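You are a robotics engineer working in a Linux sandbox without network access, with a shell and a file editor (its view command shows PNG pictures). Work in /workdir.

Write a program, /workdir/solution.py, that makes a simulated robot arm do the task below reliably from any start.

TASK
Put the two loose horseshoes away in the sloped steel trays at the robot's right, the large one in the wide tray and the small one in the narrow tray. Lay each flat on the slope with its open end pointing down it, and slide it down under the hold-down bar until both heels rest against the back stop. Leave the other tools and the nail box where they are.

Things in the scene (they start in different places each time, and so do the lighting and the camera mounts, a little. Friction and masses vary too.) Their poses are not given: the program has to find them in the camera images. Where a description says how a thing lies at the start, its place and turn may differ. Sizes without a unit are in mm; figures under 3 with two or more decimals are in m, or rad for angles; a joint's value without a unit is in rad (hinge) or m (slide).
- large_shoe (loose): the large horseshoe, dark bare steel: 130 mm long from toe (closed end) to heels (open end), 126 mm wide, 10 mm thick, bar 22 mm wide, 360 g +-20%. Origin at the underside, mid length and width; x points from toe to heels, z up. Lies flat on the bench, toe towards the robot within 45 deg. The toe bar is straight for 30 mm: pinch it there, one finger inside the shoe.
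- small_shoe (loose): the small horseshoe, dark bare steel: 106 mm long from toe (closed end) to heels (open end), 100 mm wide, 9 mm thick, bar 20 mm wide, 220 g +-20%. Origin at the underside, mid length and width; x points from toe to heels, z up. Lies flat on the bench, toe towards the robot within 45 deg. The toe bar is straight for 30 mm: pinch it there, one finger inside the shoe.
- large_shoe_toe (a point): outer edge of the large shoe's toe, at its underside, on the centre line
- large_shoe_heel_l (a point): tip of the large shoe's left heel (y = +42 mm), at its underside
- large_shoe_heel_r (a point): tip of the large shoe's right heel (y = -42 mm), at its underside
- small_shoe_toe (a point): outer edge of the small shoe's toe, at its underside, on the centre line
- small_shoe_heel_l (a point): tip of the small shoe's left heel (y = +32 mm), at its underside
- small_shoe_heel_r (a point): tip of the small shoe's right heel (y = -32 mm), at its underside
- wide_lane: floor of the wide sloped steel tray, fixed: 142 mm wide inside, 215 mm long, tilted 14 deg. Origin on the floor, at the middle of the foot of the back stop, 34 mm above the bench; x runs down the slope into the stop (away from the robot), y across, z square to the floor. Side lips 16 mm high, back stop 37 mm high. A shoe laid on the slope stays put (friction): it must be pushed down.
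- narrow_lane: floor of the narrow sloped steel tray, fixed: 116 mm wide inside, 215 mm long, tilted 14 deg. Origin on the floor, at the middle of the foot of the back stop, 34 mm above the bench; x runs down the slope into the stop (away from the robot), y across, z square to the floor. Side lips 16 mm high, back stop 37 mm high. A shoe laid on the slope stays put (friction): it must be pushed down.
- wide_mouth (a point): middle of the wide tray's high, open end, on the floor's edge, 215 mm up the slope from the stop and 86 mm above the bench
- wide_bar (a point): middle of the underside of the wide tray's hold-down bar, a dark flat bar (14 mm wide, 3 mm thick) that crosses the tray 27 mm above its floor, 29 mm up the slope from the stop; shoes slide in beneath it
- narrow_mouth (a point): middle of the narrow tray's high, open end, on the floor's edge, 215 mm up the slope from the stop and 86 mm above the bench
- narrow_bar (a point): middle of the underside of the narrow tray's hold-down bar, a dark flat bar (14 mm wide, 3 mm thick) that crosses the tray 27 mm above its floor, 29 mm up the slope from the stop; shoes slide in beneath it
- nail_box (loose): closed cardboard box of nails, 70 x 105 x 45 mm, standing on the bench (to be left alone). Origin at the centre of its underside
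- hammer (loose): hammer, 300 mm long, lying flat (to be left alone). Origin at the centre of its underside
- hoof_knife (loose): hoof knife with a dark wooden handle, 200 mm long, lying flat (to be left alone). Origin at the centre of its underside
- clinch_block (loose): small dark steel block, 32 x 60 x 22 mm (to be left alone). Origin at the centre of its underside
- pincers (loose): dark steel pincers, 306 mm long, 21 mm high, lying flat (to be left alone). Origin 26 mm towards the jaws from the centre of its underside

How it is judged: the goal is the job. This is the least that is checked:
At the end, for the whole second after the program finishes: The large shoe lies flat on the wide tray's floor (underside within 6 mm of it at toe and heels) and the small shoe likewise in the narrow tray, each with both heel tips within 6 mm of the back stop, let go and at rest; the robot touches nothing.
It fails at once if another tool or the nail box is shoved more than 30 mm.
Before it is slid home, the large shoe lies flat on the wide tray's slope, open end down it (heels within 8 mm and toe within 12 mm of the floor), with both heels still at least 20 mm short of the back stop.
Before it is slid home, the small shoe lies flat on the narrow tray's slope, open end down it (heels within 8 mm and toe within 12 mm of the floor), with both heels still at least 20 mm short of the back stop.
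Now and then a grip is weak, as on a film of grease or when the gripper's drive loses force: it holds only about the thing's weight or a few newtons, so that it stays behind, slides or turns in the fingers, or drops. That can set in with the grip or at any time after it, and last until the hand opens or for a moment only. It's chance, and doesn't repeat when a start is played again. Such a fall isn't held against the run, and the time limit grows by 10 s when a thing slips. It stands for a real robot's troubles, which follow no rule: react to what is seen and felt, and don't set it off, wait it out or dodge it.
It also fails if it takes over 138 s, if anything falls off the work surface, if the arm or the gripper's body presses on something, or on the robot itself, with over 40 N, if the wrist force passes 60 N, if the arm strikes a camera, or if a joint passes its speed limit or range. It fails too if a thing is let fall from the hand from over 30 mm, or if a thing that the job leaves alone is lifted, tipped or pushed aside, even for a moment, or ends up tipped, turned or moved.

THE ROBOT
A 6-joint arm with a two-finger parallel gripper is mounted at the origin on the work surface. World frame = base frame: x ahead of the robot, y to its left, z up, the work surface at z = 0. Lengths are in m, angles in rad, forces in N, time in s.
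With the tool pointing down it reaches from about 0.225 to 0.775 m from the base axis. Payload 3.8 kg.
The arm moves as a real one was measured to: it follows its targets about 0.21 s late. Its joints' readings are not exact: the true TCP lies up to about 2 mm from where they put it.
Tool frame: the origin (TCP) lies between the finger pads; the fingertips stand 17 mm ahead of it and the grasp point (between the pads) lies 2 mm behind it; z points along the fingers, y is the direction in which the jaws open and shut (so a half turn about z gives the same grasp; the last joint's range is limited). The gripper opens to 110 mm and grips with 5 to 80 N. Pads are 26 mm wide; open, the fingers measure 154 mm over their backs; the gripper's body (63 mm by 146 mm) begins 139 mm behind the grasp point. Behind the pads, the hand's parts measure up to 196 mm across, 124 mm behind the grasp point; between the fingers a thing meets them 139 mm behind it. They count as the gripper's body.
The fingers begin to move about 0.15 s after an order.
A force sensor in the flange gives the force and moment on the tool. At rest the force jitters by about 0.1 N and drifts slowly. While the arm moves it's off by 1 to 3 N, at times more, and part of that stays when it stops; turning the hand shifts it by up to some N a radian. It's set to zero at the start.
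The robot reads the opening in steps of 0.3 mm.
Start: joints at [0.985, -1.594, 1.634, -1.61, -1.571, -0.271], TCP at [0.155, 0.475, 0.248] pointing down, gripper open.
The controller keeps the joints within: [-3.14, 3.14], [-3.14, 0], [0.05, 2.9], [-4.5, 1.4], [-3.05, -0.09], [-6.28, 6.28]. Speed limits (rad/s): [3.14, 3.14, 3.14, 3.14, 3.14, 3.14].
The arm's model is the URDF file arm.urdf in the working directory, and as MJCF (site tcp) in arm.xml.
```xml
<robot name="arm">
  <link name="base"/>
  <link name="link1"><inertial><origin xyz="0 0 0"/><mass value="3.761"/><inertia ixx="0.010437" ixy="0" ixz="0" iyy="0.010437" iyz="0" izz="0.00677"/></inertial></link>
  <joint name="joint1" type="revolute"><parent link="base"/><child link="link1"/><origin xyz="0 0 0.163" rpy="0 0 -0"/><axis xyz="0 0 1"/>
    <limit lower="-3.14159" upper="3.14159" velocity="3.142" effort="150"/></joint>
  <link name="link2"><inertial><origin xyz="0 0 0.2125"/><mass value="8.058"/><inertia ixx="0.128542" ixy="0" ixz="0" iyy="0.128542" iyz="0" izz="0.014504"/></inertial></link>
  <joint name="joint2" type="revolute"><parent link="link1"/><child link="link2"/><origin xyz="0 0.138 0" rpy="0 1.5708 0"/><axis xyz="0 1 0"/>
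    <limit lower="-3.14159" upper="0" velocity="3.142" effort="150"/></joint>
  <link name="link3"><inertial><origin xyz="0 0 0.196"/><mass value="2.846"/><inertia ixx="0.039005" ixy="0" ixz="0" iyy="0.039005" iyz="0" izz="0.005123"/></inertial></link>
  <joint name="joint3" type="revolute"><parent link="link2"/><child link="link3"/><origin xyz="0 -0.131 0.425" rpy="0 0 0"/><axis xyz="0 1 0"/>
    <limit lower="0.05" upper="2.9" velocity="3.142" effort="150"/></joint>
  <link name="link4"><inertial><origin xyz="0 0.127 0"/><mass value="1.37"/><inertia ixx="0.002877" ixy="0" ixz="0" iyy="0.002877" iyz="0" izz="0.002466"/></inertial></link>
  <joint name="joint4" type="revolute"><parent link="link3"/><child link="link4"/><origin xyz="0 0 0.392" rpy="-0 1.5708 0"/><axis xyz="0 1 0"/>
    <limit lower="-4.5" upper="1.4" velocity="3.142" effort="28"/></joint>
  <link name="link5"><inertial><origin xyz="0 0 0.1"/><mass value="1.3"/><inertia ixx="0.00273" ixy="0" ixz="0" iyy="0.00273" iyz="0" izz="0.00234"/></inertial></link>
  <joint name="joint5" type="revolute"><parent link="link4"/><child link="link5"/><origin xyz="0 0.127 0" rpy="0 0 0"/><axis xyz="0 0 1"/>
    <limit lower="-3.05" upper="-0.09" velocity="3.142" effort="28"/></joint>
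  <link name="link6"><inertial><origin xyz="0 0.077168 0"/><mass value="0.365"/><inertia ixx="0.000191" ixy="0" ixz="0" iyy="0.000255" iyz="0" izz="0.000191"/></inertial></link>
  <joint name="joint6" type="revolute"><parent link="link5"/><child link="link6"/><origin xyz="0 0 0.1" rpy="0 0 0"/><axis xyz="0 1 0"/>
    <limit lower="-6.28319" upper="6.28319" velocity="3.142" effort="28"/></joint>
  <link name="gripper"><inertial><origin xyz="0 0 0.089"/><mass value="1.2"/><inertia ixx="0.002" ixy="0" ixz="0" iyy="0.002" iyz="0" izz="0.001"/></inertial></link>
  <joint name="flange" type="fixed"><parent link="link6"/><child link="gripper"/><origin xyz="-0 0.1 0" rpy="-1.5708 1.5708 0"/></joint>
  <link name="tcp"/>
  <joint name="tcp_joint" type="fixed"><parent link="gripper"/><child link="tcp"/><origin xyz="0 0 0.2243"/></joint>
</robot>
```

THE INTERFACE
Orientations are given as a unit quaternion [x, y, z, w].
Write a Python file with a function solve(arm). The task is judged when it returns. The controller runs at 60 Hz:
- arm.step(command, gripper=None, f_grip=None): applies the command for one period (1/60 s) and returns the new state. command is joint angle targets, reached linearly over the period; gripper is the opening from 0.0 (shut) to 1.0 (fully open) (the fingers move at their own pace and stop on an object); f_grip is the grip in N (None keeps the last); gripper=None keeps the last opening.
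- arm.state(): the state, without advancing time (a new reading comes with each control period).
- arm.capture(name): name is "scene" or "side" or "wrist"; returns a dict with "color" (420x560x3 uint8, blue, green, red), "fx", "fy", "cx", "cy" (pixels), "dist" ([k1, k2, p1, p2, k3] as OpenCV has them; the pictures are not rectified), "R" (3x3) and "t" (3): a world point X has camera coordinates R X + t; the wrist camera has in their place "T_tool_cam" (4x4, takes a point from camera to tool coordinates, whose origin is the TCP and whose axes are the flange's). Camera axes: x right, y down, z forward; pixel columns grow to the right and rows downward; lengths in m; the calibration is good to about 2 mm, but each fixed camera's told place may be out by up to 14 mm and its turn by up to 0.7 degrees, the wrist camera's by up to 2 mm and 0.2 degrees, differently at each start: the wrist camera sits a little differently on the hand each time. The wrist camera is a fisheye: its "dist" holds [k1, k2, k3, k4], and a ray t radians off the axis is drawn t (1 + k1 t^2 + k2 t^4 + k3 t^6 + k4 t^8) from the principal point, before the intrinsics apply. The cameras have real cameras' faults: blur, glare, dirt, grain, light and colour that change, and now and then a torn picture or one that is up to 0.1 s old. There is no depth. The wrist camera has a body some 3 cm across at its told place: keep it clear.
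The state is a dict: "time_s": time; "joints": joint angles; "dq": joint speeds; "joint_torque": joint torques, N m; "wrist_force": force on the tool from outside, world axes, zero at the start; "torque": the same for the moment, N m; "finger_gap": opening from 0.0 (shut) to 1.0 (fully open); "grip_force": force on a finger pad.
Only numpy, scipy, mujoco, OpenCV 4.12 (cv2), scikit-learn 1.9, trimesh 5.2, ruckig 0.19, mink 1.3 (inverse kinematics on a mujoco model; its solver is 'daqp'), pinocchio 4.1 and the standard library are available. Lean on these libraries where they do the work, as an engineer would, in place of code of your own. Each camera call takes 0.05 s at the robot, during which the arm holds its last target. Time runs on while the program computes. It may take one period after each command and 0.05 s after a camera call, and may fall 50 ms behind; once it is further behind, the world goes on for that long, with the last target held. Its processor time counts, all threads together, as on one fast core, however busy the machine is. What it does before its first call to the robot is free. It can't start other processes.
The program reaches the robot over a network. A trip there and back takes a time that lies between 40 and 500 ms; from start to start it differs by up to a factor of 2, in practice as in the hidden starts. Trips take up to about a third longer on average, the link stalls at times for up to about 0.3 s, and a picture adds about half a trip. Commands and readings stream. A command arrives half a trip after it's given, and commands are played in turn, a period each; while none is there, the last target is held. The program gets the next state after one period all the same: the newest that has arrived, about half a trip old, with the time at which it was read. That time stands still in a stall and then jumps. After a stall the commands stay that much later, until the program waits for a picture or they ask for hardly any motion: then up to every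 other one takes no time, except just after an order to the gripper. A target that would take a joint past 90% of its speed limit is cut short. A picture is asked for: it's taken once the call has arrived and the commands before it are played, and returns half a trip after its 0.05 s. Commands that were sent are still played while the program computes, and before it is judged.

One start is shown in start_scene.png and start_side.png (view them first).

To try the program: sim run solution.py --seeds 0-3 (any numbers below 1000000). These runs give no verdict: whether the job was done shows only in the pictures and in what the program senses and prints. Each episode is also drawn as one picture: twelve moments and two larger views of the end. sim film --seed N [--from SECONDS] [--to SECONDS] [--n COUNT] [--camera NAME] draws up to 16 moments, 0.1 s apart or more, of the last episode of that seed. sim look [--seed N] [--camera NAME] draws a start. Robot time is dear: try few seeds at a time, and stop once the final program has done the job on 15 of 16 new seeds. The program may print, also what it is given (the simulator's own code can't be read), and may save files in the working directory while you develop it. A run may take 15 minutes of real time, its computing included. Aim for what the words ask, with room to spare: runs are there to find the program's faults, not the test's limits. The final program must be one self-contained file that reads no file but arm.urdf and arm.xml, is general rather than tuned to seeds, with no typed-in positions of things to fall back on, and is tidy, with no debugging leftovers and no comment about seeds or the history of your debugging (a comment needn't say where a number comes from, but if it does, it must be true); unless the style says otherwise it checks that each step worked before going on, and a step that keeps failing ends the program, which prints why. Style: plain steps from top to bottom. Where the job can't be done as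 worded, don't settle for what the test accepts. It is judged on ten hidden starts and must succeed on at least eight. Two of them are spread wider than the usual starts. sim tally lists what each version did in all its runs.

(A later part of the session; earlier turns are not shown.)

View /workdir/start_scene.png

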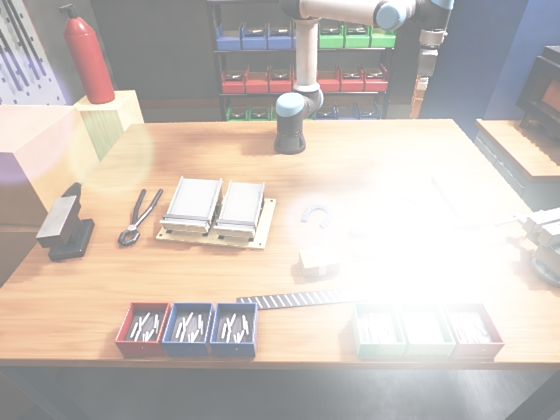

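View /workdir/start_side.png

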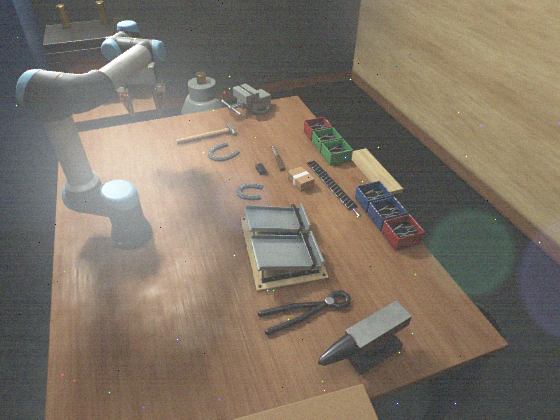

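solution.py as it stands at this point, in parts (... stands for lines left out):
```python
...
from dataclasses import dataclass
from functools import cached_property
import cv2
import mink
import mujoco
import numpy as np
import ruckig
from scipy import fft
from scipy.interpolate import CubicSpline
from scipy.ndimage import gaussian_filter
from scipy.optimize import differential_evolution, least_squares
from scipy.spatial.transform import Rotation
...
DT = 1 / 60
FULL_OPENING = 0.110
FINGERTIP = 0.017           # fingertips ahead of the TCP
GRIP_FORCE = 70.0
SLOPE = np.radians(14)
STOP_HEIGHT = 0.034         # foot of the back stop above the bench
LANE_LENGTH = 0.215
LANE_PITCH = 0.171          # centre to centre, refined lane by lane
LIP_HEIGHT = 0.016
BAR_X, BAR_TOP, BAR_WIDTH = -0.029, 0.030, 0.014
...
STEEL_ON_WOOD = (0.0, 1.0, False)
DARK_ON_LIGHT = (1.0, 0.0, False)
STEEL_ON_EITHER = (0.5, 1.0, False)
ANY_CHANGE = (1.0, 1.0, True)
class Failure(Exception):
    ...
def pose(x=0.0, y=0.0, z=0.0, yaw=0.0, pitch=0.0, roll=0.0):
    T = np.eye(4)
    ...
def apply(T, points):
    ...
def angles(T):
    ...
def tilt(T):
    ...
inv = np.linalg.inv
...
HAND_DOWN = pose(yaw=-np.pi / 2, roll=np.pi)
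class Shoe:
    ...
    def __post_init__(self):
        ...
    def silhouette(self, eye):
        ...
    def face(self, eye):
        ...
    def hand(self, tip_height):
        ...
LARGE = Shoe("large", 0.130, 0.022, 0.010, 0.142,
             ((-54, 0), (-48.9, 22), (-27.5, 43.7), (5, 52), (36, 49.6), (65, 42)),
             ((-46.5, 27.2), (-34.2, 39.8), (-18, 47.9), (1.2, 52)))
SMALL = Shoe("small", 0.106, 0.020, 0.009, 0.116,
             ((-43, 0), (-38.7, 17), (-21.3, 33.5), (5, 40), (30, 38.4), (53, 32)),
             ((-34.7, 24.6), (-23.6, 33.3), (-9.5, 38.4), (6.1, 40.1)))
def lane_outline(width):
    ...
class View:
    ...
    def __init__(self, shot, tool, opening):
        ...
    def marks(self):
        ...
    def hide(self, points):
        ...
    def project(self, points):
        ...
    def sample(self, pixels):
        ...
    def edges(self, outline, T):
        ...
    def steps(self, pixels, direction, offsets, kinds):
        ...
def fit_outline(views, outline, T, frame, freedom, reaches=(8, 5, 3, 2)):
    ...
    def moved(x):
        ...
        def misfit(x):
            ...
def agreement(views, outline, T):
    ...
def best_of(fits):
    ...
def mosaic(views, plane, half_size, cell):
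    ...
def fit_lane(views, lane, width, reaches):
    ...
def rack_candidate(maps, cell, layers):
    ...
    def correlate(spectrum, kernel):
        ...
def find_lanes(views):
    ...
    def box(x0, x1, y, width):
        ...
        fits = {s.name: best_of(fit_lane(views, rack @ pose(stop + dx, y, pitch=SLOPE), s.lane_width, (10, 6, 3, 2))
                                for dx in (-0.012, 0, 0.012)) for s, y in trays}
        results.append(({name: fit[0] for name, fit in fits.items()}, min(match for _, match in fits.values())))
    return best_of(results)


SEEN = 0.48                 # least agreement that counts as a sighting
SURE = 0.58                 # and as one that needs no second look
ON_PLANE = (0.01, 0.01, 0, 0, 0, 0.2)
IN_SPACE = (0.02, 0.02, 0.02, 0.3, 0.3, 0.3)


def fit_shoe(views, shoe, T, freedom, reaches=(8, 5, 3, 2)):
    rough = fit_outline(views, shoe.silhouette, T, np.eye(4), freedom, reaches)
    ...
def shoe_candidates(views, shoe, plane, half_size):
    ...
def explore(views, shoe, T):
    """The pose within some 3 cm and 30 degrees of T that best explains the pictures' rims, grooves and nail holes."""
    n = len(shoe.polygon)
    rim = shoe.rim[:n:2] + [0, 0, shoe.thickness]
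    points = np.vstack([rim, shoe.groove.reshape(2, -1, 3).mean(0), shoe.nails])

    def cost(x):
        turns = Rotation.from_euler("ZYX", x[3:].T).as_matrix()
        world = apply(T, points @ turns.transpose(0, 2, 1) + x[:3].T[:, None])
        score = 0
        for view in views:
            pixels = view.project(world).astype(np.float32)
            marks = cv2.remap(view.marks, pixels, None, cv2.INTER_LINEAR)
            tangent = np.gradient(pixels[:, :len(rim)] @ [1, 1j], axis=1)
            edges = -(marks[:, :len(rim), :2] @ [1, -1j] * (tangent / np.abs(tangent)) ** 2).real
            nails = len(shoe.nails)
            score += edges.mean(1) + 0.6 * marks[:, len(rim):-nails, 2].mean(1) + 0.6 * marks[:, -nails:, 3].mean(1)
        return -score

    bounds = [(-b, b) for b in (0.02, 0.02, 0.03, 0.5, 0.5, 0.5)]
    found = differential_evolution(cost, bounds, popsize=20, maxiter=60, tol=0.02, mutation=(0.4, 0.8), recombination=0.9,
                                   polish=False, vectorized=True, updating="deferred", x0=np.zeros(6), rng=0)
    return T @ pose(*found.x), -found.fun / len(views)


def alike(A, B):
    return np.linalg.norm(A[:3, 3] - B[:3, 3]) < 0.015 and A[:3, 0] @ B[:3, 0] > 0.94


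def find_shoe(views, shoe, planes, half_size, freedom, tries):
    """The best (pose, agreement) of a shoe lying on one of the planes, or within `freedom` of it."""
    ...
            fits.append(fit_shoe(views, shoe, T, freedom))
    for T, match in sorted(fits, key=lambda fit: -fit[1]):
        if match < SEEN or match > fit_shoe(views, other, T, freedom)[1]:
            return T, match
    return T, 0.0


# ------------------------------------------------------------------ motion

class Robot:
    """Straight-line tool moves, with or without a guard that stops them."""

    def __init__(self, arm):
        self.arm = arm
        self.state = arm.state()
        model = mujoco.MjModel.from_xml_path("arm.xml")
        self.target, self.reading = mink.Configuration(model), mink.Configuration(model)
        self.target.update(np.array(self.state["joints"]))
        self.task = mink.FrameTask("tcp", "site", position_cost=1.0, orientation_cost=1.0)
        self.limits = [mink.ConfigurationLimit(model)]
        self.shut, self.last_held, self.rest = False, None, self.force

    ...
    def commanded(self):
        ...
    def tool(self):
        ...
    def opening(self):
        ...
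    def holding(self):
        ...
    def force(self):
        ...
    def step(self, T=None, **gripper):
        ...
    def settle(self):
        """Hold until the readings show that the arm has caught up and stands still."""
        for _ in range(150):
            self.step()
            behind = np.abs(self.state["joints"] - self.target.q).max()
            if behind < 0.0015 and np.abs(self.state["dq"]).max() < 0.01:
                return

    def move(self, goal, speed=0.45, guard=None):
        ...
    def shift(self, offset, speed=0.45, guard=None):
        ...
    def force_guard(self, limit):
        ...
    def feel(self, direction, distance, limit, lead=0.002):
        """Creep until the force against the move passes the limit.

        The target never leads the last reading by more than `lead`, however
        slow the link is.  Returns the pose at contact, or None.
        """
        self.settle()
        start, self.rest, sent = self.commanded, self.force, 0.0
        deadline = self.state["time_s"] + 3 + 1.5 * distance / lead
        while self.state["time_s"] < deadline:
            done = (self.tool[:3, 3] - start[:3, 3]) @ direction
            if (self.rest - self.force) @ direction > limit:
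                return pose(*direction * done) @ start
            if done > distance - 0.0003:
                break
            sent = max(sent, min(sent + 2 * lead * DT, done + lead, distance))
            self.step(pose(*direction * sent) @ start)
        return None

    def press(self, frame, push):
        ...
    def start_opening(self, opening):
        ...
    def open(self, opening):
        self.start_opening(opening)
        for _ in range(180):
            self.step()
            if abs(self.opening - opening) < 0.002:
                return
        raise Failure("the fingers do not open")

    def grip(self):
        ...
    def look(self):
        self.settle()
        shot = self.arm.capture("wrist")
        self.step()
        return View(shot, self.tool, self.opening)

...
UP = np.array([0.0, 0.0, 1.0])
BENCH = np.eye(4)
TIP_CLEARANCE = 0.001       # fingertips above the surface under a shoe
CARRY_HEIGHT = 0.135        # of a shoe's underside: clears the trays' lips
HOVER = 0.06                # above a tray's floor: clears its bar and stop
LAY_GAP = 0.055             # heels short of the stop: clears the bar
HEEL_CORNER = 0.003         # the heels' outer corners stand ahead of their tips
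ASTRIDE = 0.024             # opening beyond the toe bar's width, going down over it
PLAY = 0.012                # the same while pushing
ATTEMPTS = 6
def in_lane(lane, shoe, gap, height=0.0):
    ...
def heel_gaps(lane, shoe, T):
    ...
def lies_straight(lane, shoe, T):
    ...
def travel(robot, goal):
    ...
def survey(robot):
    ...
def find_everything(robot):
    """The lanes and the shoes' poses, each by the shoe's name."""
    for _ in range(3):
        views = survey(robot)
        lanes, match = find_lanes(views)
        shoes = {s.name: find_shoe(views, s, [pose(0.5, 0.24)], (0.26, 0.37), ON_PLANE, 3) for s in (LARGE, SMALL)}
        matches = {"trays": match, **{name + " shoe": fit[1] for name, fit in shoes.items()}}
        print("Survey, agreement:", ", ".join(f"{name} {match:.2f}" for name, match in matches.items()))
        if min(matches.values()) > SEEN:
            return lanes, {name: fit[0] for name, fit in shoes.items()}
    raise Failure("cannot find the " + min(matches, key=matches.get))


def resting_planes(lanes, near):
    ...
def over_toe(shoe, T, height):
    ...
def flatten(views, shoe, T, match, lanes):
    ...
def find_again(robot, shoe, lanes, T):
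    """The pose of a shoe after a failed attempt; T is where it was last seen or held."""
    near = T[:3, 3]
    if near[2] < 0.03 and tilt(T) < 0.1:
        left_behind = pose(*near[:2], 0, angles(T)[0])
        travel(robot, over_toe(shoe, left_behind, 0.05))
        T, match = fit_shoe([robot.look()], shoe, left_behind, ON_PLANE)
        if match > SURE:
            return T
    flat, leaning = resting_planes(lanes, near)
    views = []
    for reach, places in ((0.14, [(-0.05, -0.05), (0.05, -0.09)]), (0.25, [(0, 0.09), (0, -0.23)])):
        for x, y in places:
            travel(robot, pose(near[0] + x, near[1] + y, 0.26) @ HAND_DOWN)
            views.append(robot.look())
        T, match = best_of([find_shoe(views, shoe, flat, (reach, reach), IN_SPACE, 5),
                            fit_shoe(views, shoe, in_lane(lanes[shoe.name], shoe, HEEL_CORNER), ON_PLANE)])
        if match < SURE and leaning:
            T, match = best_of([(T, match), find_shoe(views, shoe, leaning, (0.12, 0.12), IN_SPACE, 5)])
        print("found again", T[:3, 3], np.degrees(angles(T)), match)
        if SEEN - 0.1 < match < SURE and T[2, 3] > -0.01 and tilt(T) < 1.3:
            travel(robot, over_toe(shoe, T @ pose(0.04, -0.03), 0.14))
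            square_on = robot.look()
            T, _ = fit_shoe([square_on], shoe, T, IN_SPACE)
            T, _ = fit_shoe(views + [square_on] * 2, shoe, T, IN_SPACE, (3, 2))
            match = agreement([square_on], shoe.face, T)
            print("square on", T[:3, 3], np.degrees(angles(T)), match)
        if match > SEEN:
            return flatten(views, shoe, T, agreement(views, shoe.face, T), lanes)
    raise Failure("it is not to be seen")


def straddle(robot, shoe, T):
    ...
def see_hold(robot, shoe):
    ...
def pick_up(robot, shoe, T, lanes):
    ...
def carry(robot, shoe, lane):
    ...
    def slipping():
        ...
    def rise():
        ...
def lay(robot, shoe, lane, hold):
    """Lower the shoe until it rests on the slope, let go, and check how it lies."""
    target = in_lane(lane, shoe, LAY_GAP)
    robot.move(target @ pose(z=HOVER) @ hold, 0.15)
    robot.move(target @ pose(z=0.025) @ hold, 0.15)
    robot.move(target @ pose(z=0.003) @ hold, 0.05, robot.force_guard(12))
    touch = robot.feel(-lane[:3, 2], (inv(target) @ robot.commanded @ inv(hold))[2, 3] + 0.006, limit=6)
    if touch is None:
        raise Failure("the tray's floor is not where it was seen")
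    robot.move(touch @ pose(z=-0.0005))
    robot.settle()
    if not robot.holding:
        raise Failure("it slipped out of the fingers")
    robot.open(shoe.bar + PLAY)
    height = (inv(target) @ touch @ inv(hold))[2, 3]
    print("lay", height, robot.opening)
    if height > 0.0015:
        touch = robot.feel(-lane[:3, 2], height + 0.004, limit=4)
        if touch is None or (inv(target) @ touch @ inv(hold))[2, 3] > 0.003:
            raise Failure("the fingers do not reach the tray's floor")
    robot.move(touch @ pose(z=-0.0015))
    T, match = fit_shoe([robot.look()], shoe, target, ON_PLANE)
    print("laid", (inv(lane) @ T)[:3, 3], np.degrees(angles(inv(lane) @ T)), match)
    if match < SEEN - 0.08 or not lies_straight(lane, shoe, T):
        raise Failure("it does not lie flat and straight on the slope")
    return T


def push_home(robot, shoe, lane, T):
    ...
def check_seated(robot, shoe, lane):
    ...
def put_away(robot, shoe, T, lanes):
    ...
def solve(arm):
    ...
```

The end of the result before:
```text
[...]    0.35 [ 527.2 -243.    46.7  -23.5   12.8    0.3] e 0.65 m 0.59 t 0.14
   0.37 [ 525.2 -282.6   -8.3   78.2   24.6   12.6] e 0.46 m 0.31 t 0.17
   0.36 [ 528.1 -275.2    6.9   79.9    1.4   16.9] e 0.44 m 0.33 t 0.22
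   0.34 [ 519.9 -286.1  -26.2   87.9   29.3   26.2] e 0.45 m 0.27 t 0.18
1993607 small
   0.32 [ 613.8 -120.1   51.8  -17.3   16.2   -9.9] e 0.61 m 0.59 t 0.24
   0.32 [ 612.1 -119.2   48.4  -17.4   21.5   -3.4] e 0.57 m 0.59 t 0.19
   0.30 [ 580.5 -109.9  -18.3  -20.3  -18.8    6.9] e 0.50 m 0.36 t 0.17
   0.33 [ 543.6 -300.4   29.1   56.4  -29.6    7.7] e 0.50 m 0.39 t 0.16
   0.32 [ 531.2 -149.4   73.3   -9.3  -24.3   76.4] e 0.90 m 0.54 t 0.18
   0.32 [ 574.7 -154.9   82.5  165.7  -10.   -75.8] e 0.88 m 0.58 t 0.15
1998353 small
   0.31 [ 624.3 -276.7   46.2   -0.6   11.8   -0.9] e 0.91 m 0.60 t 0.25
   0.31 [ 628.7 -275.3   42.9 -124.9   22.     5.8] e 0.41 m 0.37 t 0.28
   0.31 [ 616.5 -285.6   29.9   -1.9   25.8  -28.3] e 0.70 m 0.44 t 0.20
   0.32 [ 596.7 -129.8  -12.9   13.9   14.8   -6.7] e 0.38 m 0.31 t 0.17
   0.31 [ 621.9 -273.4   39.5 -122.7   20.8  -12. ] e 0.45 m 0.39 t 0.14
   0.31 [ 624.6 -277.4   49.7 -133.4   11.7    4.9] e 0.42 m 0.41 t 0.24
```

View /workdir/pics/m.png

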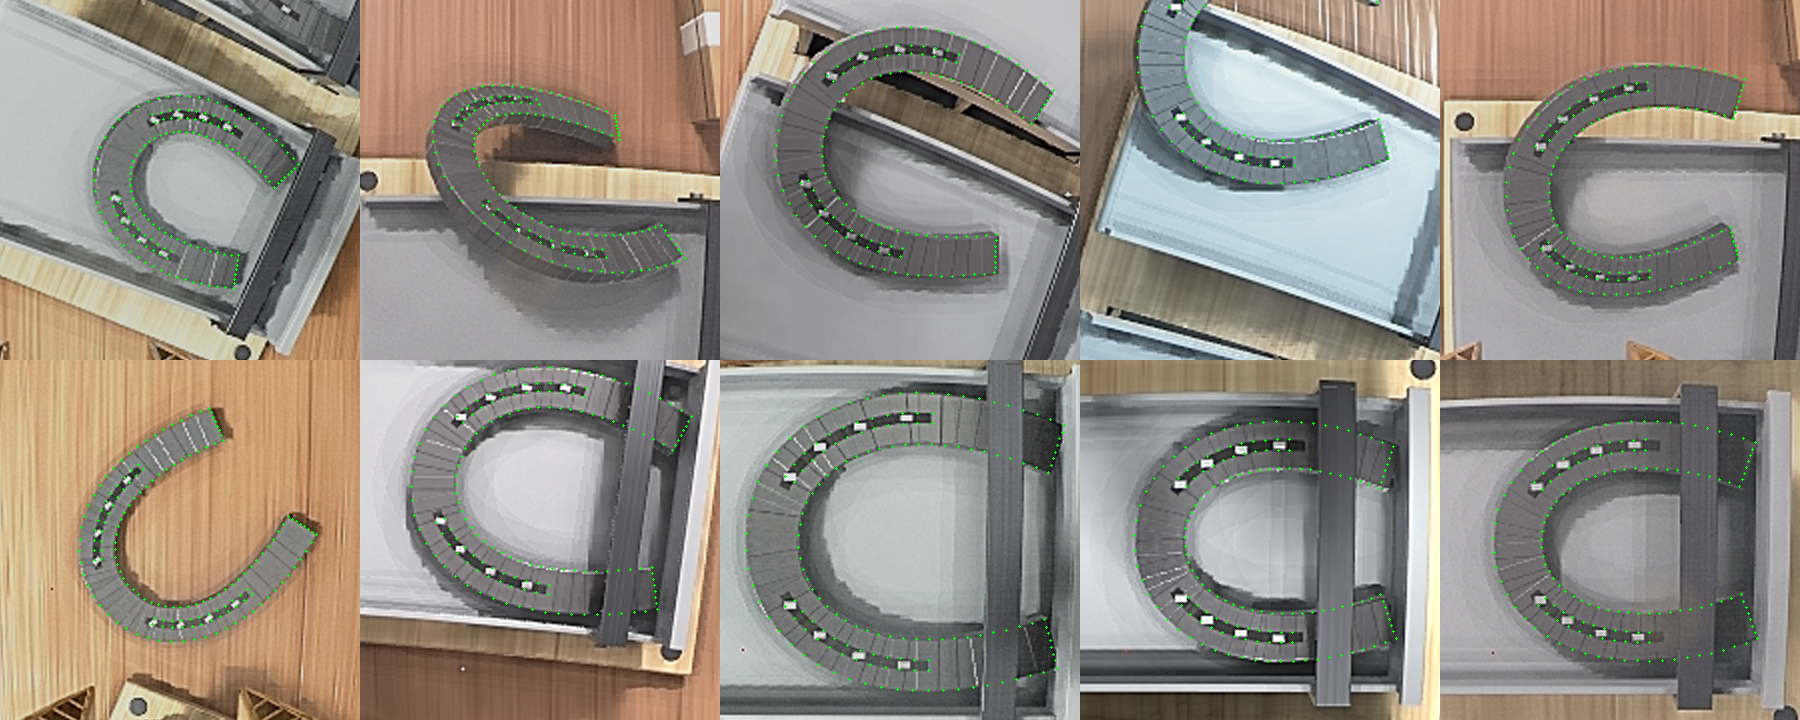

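```bash
cd /workdir; python - <<'EOF'
import re
s=open('solution.py').read()
s=s.replace("    return T @ pose(*found.x), -found.fun / len(views)","    return T @ pose(*found.x)")
a=s.index("def alike("); b=s.index("# ------------------------------------------------------------------ motion")
s=s[:a]+'''def likeliest(views, shoe, planes, half_size, count):
    """The best few distinct candidates on a set of planes."""
    poses = []
    for _, T in sorted((c for plane in planes for c in shoe_candidates(views, shoe, plane, half_size)), key=lambda c: -c[0]):
        if all(np.linalg.norm(T[:3, 3] - P[:3, 3]) > 0.015 or T[:3, 0] @ P[:3, 0] < 0.94 for P in poses):
            poses.append(T)
        if len(poses) == count:
            break
    return poses


def recognise(views, shoe, starts, freedom):
    """The best (pose, agreement) fitted from the starts that the other shoe does not explain better."""
    other = LARGE if shoe is SMALL else SMALL
    for T, match in sorted((fit_shoe(views, shoe, T, freedom) for T in starts), key=lambda fit: -fit[1]):
        if tilt(T) < 1.15 and match > fit_shoe(views, other, T, freedom)[1]:
            return T, match
    return None, 0.0


'''+s[b:]
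s=s.replace('''        shoes = {s.name: find_shoe(views, s, [pose(0.5, 0.24)], (0.26, 0.37), ON_PLANE, 3) for s in (LARGE, SMALL)}
''','''        shoes = {s.name: recognise(views, s, likeliest(views, s, [pose(0.5, 0.24)], (0.26, 0.37), 3), ON_PLANE)
                 for s in (LARGE, SMALL)}
''')
a=s.index("    for reach, places in"); b=s.index('    raise Failure("it is not to be seen")')
s=s[:a]+'''    for places, reach, enough in (([(-0.05, -0.05), (0.05, -0.09)], 0.14, SURE), ([(0, 0.09), (0, -0.23)], 0.25, SEEN)):
        for x, y in places:
            travel(robot, pose(near[0] + x, near[1] + y, 0.26) @ HAND_DOWN)
            views.append(robot.look())
        starts = likeliest(views, shoe, flat, (reach, reach), 4) + likeliest(views, shoe, leaning, (0.12, 0.12), 3)
        starts = [explore(views, shoe, start) for start in starts] + [in_lane(lanes[shoe.name], shoe, HEEL_CORNER)]
        T, match = recognise(views, shoe, starts, IN_SPACE)
        if match > enough:
            return flatten(views, shoe, T, match, lanes)
'''+s[b:]
s=s.replace("SURE = 0.58 ","SURE = 0.56 ")
s=s.replace('''        self.settle()
        start, self.rest, sent = self.commanded, self.force, 0.0
''','''        self.settle()
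        start, sent = self.commanded, 0.0
        if (self.rest - self.force) @ direction < limit + 3:
            self.rest = self.force
''')
s=s.replace('''        self.step()
        return View(''','''        self.step()
        self.rest = self.force
        return View(''')
s=s.replace("        self.shut, self.last_held, self.rest = False, None, self.force\n","""        self.shut = False
        self.last_held = None       # the tool's pose when the fingers last held something
        self.rest = self.force      # the force read when last known to be touching nothing
""")
s=s.replace('''    robot.move(target @ pose(z=0.003) @ hold, 0.05, robot.force_guard(12))
''','''    robot.move(target @ pose(z=0.006) @ hold, 0.05, robot.force_guard(12))
''')
s=s.replace('''+ 0.006, limit=6)
    if touch is None:
        raise Failure("the tray's floor is not where it was seen")
''','''+ 0.006, limit=6, lead=0.0025)
    if touch is None:
        raise Failure("the tray's floor is not where it was seen")
''')
s=s.replace('''        sag = UP''','''        print(f"The {shoe.name} shoe moved in the fingers.")
        sag = UP''')
s=re.sub(r'\n *print\("(press|touch|hold|lay|laid|push short|found again)".*','',s)
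open('solution.py','w').write(s)
EOF
sed -n '/^# -* motion/,$p' solution.py; awk 'length>120' solution.py | wc -l
```

```text
# ------------------------------------------------------------------ motion

class Robot:
    """Straight-line tool moves, with or without a guard that stops them."""

    def __init__(self, arm):
        self.arm = arm
        self.state = arm.state()
        model = mujoco.MjModel.from_xml_path("arm.xml")
        self.target, self.reading = mink.Configuration(model), mink.Configuration(model)
        self.target.update(np.array(self.state["joints"]))
        self.task = mink.FrameTask("tcp", "site", position_cost=1.0, orientation_cost=1.0)
        self.limits = [mink.ConfigurationLimit(model)]
        self.shut = False
        self.last_held = None       # the tool's pose when the fingers last held something
        self.rest = self.force      # the force read when last known to be touching nothing

    @property
    def commanded(self):
        return self.target.get_transform_frame_to_world("tcp", "site").as_matrix()

    @property
    def tool(self):
        self.reading.update(np.array(self.state["joints"]))
        return self.reading.get_transform_frame_to_world("tcp", "site").as_matrix()

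    @property
    def opening(self):
        return self.state["finger_gap"] * FULL_OPENING

    @property
    def holding(self):
        return self.shut and self.opening > 0.004

    @property
    def force(self):
        return np.array(self.state["wrist_force"])

    def step(self, T=None, **gripper):
        if T is not None:
            self.task.set_target(mink.SE3.from_matrix(T))
            velocity = mink.solve_ik(self.target, [self.task], DT, "daqp", 1e-9, limits=self.limits)
            self.target.integrate_inplace(velocity / max(1, np.abs(velocity).max() / 2.5), DT)
        self.state = self.arm.step(self.target.q, **gripper)
        if self.holding and self.state["grip_force"] > 1:
            self.last_held = self.tool

    def settle(self):
        """Hold until the readings show that the arm has caught up and stands still."""
        for _ in range(150):
            self.step()
            behind = np.abs(self.state["joints"] - self.target.q).max()
            if behind < 0.0015 and np.abs(self.state["dq"]).max() < 0.01:
                return

    def move(self, goal, speed=0.45, guard=None):
        """Go to a pose; if the guard fires on the way, brake and return False."""
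        start = self.commanded
        shift = goal[:3, 3] - start[:3, 3]
        turn = Rotation.from_matrix(start[:3, :3].T @ goal[:3, :3]).as_rotvec()
        length = max(np.linalg.norm(shift), 0.25 * np.linalg.norm(turn), 1e-4)
        generator, plan, now = ruckig.Ruckig(1, DT), ruckig.InputParameter(1), ruckig.OutputParameter(1)
        plan.target_position = [length]
        plan.max_velocity, plan.max_acceleration, plan.max_jerk = [speed], [1.0], [6.0]
        moving, stopped = True, False
        while moving:
            moving = generator.update(plan, now) == ruckig.Result.Working
            now.pass_to_input(plan)
            share = min(now.new_position[0] / length, 1)
            T = np.eye(4)
            T[:3, :3] = start[:3, :3] @ Rotation.from_rotvec(share * turn).as_matrix()
            T[:3, 3] = start[:3, 3] + share * shift
            self.step(T)
            if not stopped and guard and guard():
                plan.control_interface, stopped = ruckig.ControlInterface.Velocity, True
        return not stopped

    def shift(self, offset, speed=0.45, guard=None):
        return self.move(pose(*offset) @ self.commanded, speed, guard)

    def force_guard(self, limit):
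        rest = self.force
        return lambda: np.linalg.norm(self.force - rest) > limit

    def feel(self, direction, distance, limit, lead=0.002):
        """Creep until the force against the move passes the limit.

        The target never leads the last reading by more than `lead`, however
        slow the link is.  Returns the pose at contact, or None.
        """
        self.settle()
        start, sent = self.commanded, 0.0
        if (self.rest - self.force) @ direction < limit + 3:
            self.rest = self.force
        deadline = self.state["time_s"] + 3 + 1.5 * distance / lead
        while self.state["time_s"] < deadline:
            done = (self.tool[:3, 3] - start[:3, 3]) @ direction
            if (self.rest - self.force) @ direction > limit:
                return pose(*direction * done) @ start
            if done > distance - 0.0003:
                break
            sent = max(sent, min(sent + 2 * lead * DT, done + lead, distance))
            self.step(pose(*direction * sent) @ start)
        return None

    def press(self, frame, push):
        """Press along a frame's x, yielding sideways and upwards until the force points straight back."""
        start, offset, felt = self.commanded, np.zeros(3), []
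        for _ in range(int(6 / DT)):
            felt.append(frame[:3, :3].T @ (self.force - self.rest) + [push, 0, 0])
            excess = np.mean(felt[-10:], axis=0)
            if len(felt) > 1.5 / DT and (np.abs(excess) < (4.0, 0.8, 3.0)).all():
                break
            offset = np.clip(offset + excess * (0.00012, 0.0003, 0.00008) * DT, -0.008, 0.008)
            self.step(pose(*frame[:3, :3] @ offset) @ start)

    def start_opening(self, opening):
        self.shut = opening == 0
        self.step(gripper=opening / FULL_OPENING, f_grip=GRIP_FORCE)

    def open(self, opening):
        self.start_opening(opening)
        for _ in range(180):
            self.step()
            if abs(self.opening - opening) < 0.002:
                return
        raise Failure("the fingers do not open")

    def grip(self):
        """Shut the fingers and wait until they have stopped."""
        before, history = self.opening, []
        self.start_opening(0.0)
        while len(history) < 180:
            self.step()
            history.append((self.state["time_s"], self.opening))
            if self.opening < before - 0.003 and self.opening > next(
                    (gap for t, gap in history[::-1] if t < history[-1][0] - 0.25), before) - 0.0004:
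                break

    def look(self):
        self.settle()
        shot = self.arm.capture("wrist")
        self.step()
        self.rest = self.force
        return View(shot, self.tool, self.opening)

# ------------------------------------------------------------------- steps

UP = np.array([0.0, 0.0, 1.0])
BENCH = np.eye(4)
TIP_CLEARANCE = 0.001       # fingertips above the surface under a shoe
CARRY_HEIGHT = 0.135        # of a shoe's underside: clears the trays' lips
HOVER = 0.06                # above a tray's floor: clears its bar and stop
LAY_GAP = 0.055             # heels short of the stop: clears the bar
HEEL_CORNER = 0.003         # the heels' outer corners stand ahead of their tips
ASTRIDE = 0.024             # opening beyond the toe bar's width, going down over it
PLAY = 0.012                # the same while pushing
ATTEMPTS = 6


def in_lane(lane, shoe, gap, height=0.0):
    """A shoe's pose in a lane with its heels `gap` short of the stop."""
    return lane @ pose(-gap - shoe.length / 2, 0, height)


def heel_gaps(lane, shoe, T):
    return -apply(inv(lane) @ T, shoe.heels)[:, 0]


def lies_straight(lane, shoe, T):
    """Whether the shoe lies flat on the lane's floor with its open end down the slope."""
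    local = inv(lane) @ T
    return (abs(local[1, 3]) < 0.015 and abs(local[2, 3]) < 0.002 and local[0, 0] > np.cos(np.radians(15))
            and -LANE_LENGTH + 0.008 < local[0, 3] - shoe.length / 2 < 0)


def travel(robot, goal):
    """Bring the empty hand to a pose, keeping it above everything on the way."""
    safe, start = 0.15, robot.commanded
    if np.linalg.norm(goal[:2, 3] - start[:2, 3]) > 0.03:
        robot.shift(UP * max(safe - start[2, 3], 0))
        robot.move(pose(z=max(safe - goal[2, 3], 0)) @ goal)
    robot.move(goal)


def survey(robot):
    """Pictures of the whole stretch of bench in front of the robot."""
    views = []
    for y in (0.32, 0.06, -0.2, -0.46):
        travel(robot, pose(0.5, y, 0.3) @ HAND_DOWN)
        views.append(robot.look())
    return views


def find_everything(robot):
    """The lanes and the shoes' poses, each by the shoe's name."""
    for _ in range(3):
        views = survey(robot)
        lanes, match = find_lanes(views)
        shoes = {s.name: recognise(views, s, likeliest(views, s, [pose(0.5, 0.24)], (0.26, 0.37), 3), ON_PLANE)
                 for s in (LARGE, SMALL)}
        matches = {"trays": match, **{name + " shoe": fit[1] for name, fit in shoes.items()}}
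        print("Survey, agreement:", ", ".join(f"{name} {match:.2f}" for name, match in matches.items()))
        if min(matches.values()) > SEEN:
            return lanes, {name: fit[0] for name, fit in shoes.items()}
    raise Failure("cannot find the " + min(matches, key=matches.get))


def resting_planes(lanes, near):
    """Where a shoe dropped near a point may lie: planes for lying flat, and for leaning on the trays."""
    flat, leaning = [pose(*near[:2])], []
    for shoe in (LARGE, SMALL):
        lane = lanes[shoe.name]
        x, y, _ = apply(inv(lane), near)
        if abs(y) < 0.25:
            flat.append(lane @ pose(x, y, 0.008))
            level = lane @ pose(pitch=-SLOPE)
            for side in (-1, 1):
                edge = level @ pose(-0.13, side * (shoe.lane_width / 2 + 0.04), 0.01)
                leaning += [edge @ pose(roll=-side * lean) for lean in (0.4, 0.8)]
            leaning.append(level @ pose(-LANE_LENGTH - 0.04, 0, 0.015, pitch=-0.7))
    return flat, leaning


def over_toe(shoe, T, height):
    """The tool with its fingertips `height` off the shoe's underside, as square to it as the hand may lean.

    It stands a little towards the toe, so that closing draws the heels away from whatever lies beyond them.
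    """
    yaw, pitch, roll = angles(T)
    tips = pose(*apply(T, (shoe.pinch_x - 0.001, 0, 0)), yaw, np.clip(pitch, -0.65, 0.65), np.clip(roll, -1.0, 1.0))
    return tips @ pose(z=FINGERTIP + height) @ HAND_DOWN


def flatten(views, shoe, T, match, lanes):
    """T made exactly flat on the bench or a tray's floor, if that fits the pictures as well."""
    for surface in (BENCH, *lanes.values()):
        local = inv(surface) @ T
        if abs(local[2, 3]) < 0.008 and tilt(local) < 0.15:
            lying, lying_match = fit_shoe(views, shoe, surface @ pose(*local[:2, 3], 0, angles(local)[0]), ON_PLANE)
            if lying_match > match - 0.04:
                return lying
    return T


def find_again(robot, shoe, lanes, T):
    """The pose of a shoe after a failed attempt; T is where it was last seen or held."""
    near = T[:3, 3]
    if near[2] < 0.03 and tilt(T) < 0.1:
        left_behind = pose(*near[:2], 0, angles(T)[0])
        travel(robot, over_toe(shoe, left_behind, 0.05))
        T, match = fit_shoe([robot.look()], shoe, left_behind, ON_PLANE)
        if match > SURE:
            return T
    flat, leaning = resting_planes(lanes, near)
    views = []
    for places, reach, enough in (([(-0.05, -0.05), (0.05, -0.09)], 0.14, SURE), ([(0, 0.09), (0, -0.23)], 0.25, SEEN)):
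        for x, y in places:
            travel(robot, pose(near[0] + x, near[1] + y, 0.26) @ HAND_DOWN)
            views.append(robot.look())
        starts = likeliest(views, shoe, flat, (reach, reach), 4) + likeliest(views, shoe, leaning, (0.12, 0.12), 3)
        starts = [explore(views, shoe, start) for start in starts] + [in_lane(lanes[shoe.name], shoe, HEEL_CORNER)]
        T, match = recognise(views, shoe, starts, IN_SPACE)
        if match > enough:
            return flatten(views, shoe, T, match, lanes)
    raise Failure("it is not to be seen")


def straddle(robot, shoe, T):
    """Lower the open fingers over the toe bar until they are just off the surface under it."""
    robot.start_opening(shoe.bar + ASTRIDE)
    travel(robot, over_toe(shoe, T, 0.05))
    T, match = fit_shoe([robot.look()], shoe, T, ON_PLANE)
    if match < SEEN:
        raise Failure("it is not where it was seen")
    robot.move(over_toe(shoe, T, 0.018), 0.15)
    robot.move(over_toe(shoe, T, 0.003), 0.04 if tilt(T) < 0.01 else 0.008, robot.force_guard(8))
    touch = robot.feel(robot.commanded[:3, 2], 0.007, limit=4)
    if touch is not None:
        robot.move(touch @ pose(z=-TIP_CLEARANCE))
    return T


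def see_hold(robot, shoe):
    """The held shoe's pose relative to a true grip; None if the picture does not show it near one."""
    view = robot.look()
    if not robot.holding:
        raise Failure("it slipped out of the fingers")
    true = view.tool @ inv(shoe.hand(TIP_CLEARANCE))
    T, match = fit_shoe([view], shoe, true, (0.004, 0.004, 0.004, 0.1, 0.1, 0.1))
    if match < SEEN or tilt(inv(true) @ T) > 0.14:
        return None
    return inv(true) @ fit_shoe([view], shoe, true, ON_PLANE)[0]


def pick_up(robot, shoe, T, lanes):
    """Pinch the toe bar, lift the shoe a little, and check that it came along."""
    robot.settle()
    robot.grip()
    if not shoe.bar * 0.4 < robot.opening < shoe.bar + 0.004:
        raise Failure(f"the fingers shut to {robot.opening * 1000:.0f} mm, not on the toe bar")
    for lane in lanes.values():
        x, y, z = apply(inv(lane) @ T, shoe.rim).T
        if np.abs(y).max() < 0.08 and -0.04 < x.max() < 0.01 and z.max() < LIP_HEIGHT:
            robot.shift(lane[:3, 0] * -(x.max() + 0.045), 0.04, robot.force_guard(15))     # out from under the bar
    resting = robot.commanded
    robot.shift(UP * 0.02, 0.1)
    if see_hold(robot, shoe) is None or robot.state["grip_force"] < GRIP_FORCE / 2:
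        robot.move(pose(z=0.003) @ resting, 0.05)
        raise Failure("the grip is weak or the shoe turned in it")


def carry(robot, shoe, lane):
    """Bring the shoe above its lane; returns the tool's pose in the shoe's frame."""
    hold, opening = shoe.hand(TIP_CLEARANCE), robot.opening
    above = in_lane(lane, shoe, LAY_GAP, HOVER) @ hold

    def slipping():
        return abs(robot.opening - opening) > 0.0015

    def rise():
        return UP * max(CARRY_HEIGHT - apply(robot.commanded @ inv(hold), shoe.rim)[:, 2].min(), 0)

    if not (robot.shift(rise(), 0.3, slipping) and robot.move(above, 0.35, slipping)):
        print(f"The {shoe.name} shoe moved in the fingers.")
        sag = UP * (0.08 if see_hold(robot, shoe) is None else 0.015)
        robot.shift(rise() + sag, 0.2)
        robot.move(pose(*sag) @ above, 0.25, lambda: not robot.holding)
    error = see_hold(robot, shoe)
    return hold if error is None else inv(error) @ hold


def lay(robot, shoe, lane, hold):
    """Lower the shoe until it rests on the slope, let go, and check how it lies."""
    target = in_lane(lane, shoe, LAY_GAP)
    robot.move(target @ pose(z=HOVER) @ hold, 0.15)
    robot.move(target @ pose(z=0.025) @ hold, 0.15)
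    robot.move(target @ pose(z=0.006) @ hold, 0.05, robot.force_guard(12))
    touch = robot.feel(-lane[:3, 2], (inv(target) @ robot.commanded @ inv(hold))[2, 3] + 0.006, limit=6, lead=0.0025)
    if touch is None:
        raise Failure("the tray's floor is not where it was seen")
    robot.move(touch @ pose(z=-0.0005))
    robot.settle()
    if not robot.holding:
        raise Failure("it slipped out of the fingers")
    robot.open(shoe.bar + PLAY)
    height = (inv(target) @ touch @ inv(hold))[2, 3]
    if height > 0.0015:
        touch = robot.feel(-lane[:3, 2], height + 0.004, limit=4)
        if touch is None or (inv(target) @ touch @ inv(hold))[2, 3] > 0.003:
            raise Failure("the fingers do not reach the tray's floor")
    robot.move(touch @ pose(z=-0.0015))
    T, match = fit_shoe([robot.look()], shoe, target, ON_PLANE)
    if match < SEEN - 0.08 or not lies_straight(lane, shoe, T):
        raise Failure("it does not lie flat and straight on the slope")
    return T


def push_home(robot, shoe, lane, T):
    """Push the toe with the outer finger, held square to the lane, until both heels bear on the stop."""
    down = lane[:3, 0]
    x, y, _ = apply(inv(lane) @ T, (shoe.pinch_x, 0, 0))
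    z = apply(inv(lane), robot.commanded[:3, 3])[2]
    home = -shoe.length - HEEL_CORNER + (shoe.bar + PLAY) / 2
    robot.start_opening(shoe.bar + PLAY)
    robot.move(lane @ pose(x, y, z) @ HAND_DOWN, 0.05)
    if x < home - 0.005:
        robot.move(lane @ pose(home - 0.005, y / 2, z) @ HAND_DOWN, 0.03, robot.force_guard(12))
    touch = robot.feel(down, 0.02, limit=8, lead=0.004)
    if touch is None:
        raise Failure("the back stop was not felt")
    robot.move(pose(*down * 0.0025) @ touch)
    robot.press(lane, 16.0)
    short = home - apply(inv(lane), robot.tool[:3, 3])[0]
    robot.shift(down * -0.011, 0.05)
    robot.shift(lane[:3, 2] * 0.04, 0.2)
    if short > 0.005:
        raise Failure(f"it stuck {short * 1000:.0f} mm short of the stop")


def check_seated(robot, shoe, lane):
    """Look at the shoe and its tray with the fingers out of the way."""
    travel(robot, in_lane(lane, shoe, 0) @ pose(0.03, -0.075) @ shoe.hand(0.09))
    for _ in range(2):
        view = robot.look()
        seen, _ = fit_lane([view], lane, shoe.lane_width, (4, 3, 2))
        T, match = fit_shoe([view], shoe, in_lane(seen, shoe, HEEL_CORNER), ON_PLANE)
        gaps = heel_gaps(seen, shoe, T) * 1000
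        print(f"The {shoe.name} shoe's heel tips are {gaps[0]:.1f} and {gaps[1]:.1f} mm from the stop (agreement {match:.2f}).")
        if match > SEEN - 0.08 and gaps.max() < 5.5:
            return
    raise Failure("it is not seen against the stop")


def put_away(robot, shoe, T, lanes):
    """All steps for one shoe; after a failed one, find it again and go on from how it lies."""
    lane, laid = lanes[shoe.name], False
    for attempt in range(1, ATTEMPTS + 1):
        robot.last_held = None
        try:
            if attempt > 1:
                T = find_again(robot, shoe, lanes, T)
            T = straddle(robot, shoe, T)
            if not (lies_straight(lane, shoe, T) and (laid or heel_gaps(lane, shoe, T).min() > 0.025)):
                pick_up(robot, shoe, T, lanes)
                hold = carry(robot, shoe, lane)
                T = lay(robot, shoe, lane, hold)
            laid = True
            push_home(robot, shoe, lane, T)
            check_seated(robot, shoe, lane)
            return
        except Failure as why:
            print(f"The {shoe.name} shoe, attempt {attempt}: {why}.")
        if robot.last_held is not None:
            T = robot.last_held @ inv(shoe.hand(0))
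        robot.settle()
        robot.open(shoe.bar + ASTRIDE)
        robot.move(robot.commanded @ pose(z=-0.03), 0.15)
    raise Failure(f"the {shoe.name} shoe is not put away after {ATTEMPTS} attempts")


def solve(arm):
    robot = Robot(arm)
    try:
        lanes, poses = find_everything(robot)
        put_away(robot, LARGE, poses["large"], lanes)
        put_away(robot, SMALL, poses["small"], lanes)
        try:
            check_seated(robot, LARGE, lanes["large"])
        except Failure:
            put_away(robot, LARGE, in_lane(lanes["large"], LARGE, HEEL_CORNER), lanes)
        print("Both shoes are put away.")
    except Failure as why:
        print(f"Stopped: {why}.")
    robot.settle()
4
```

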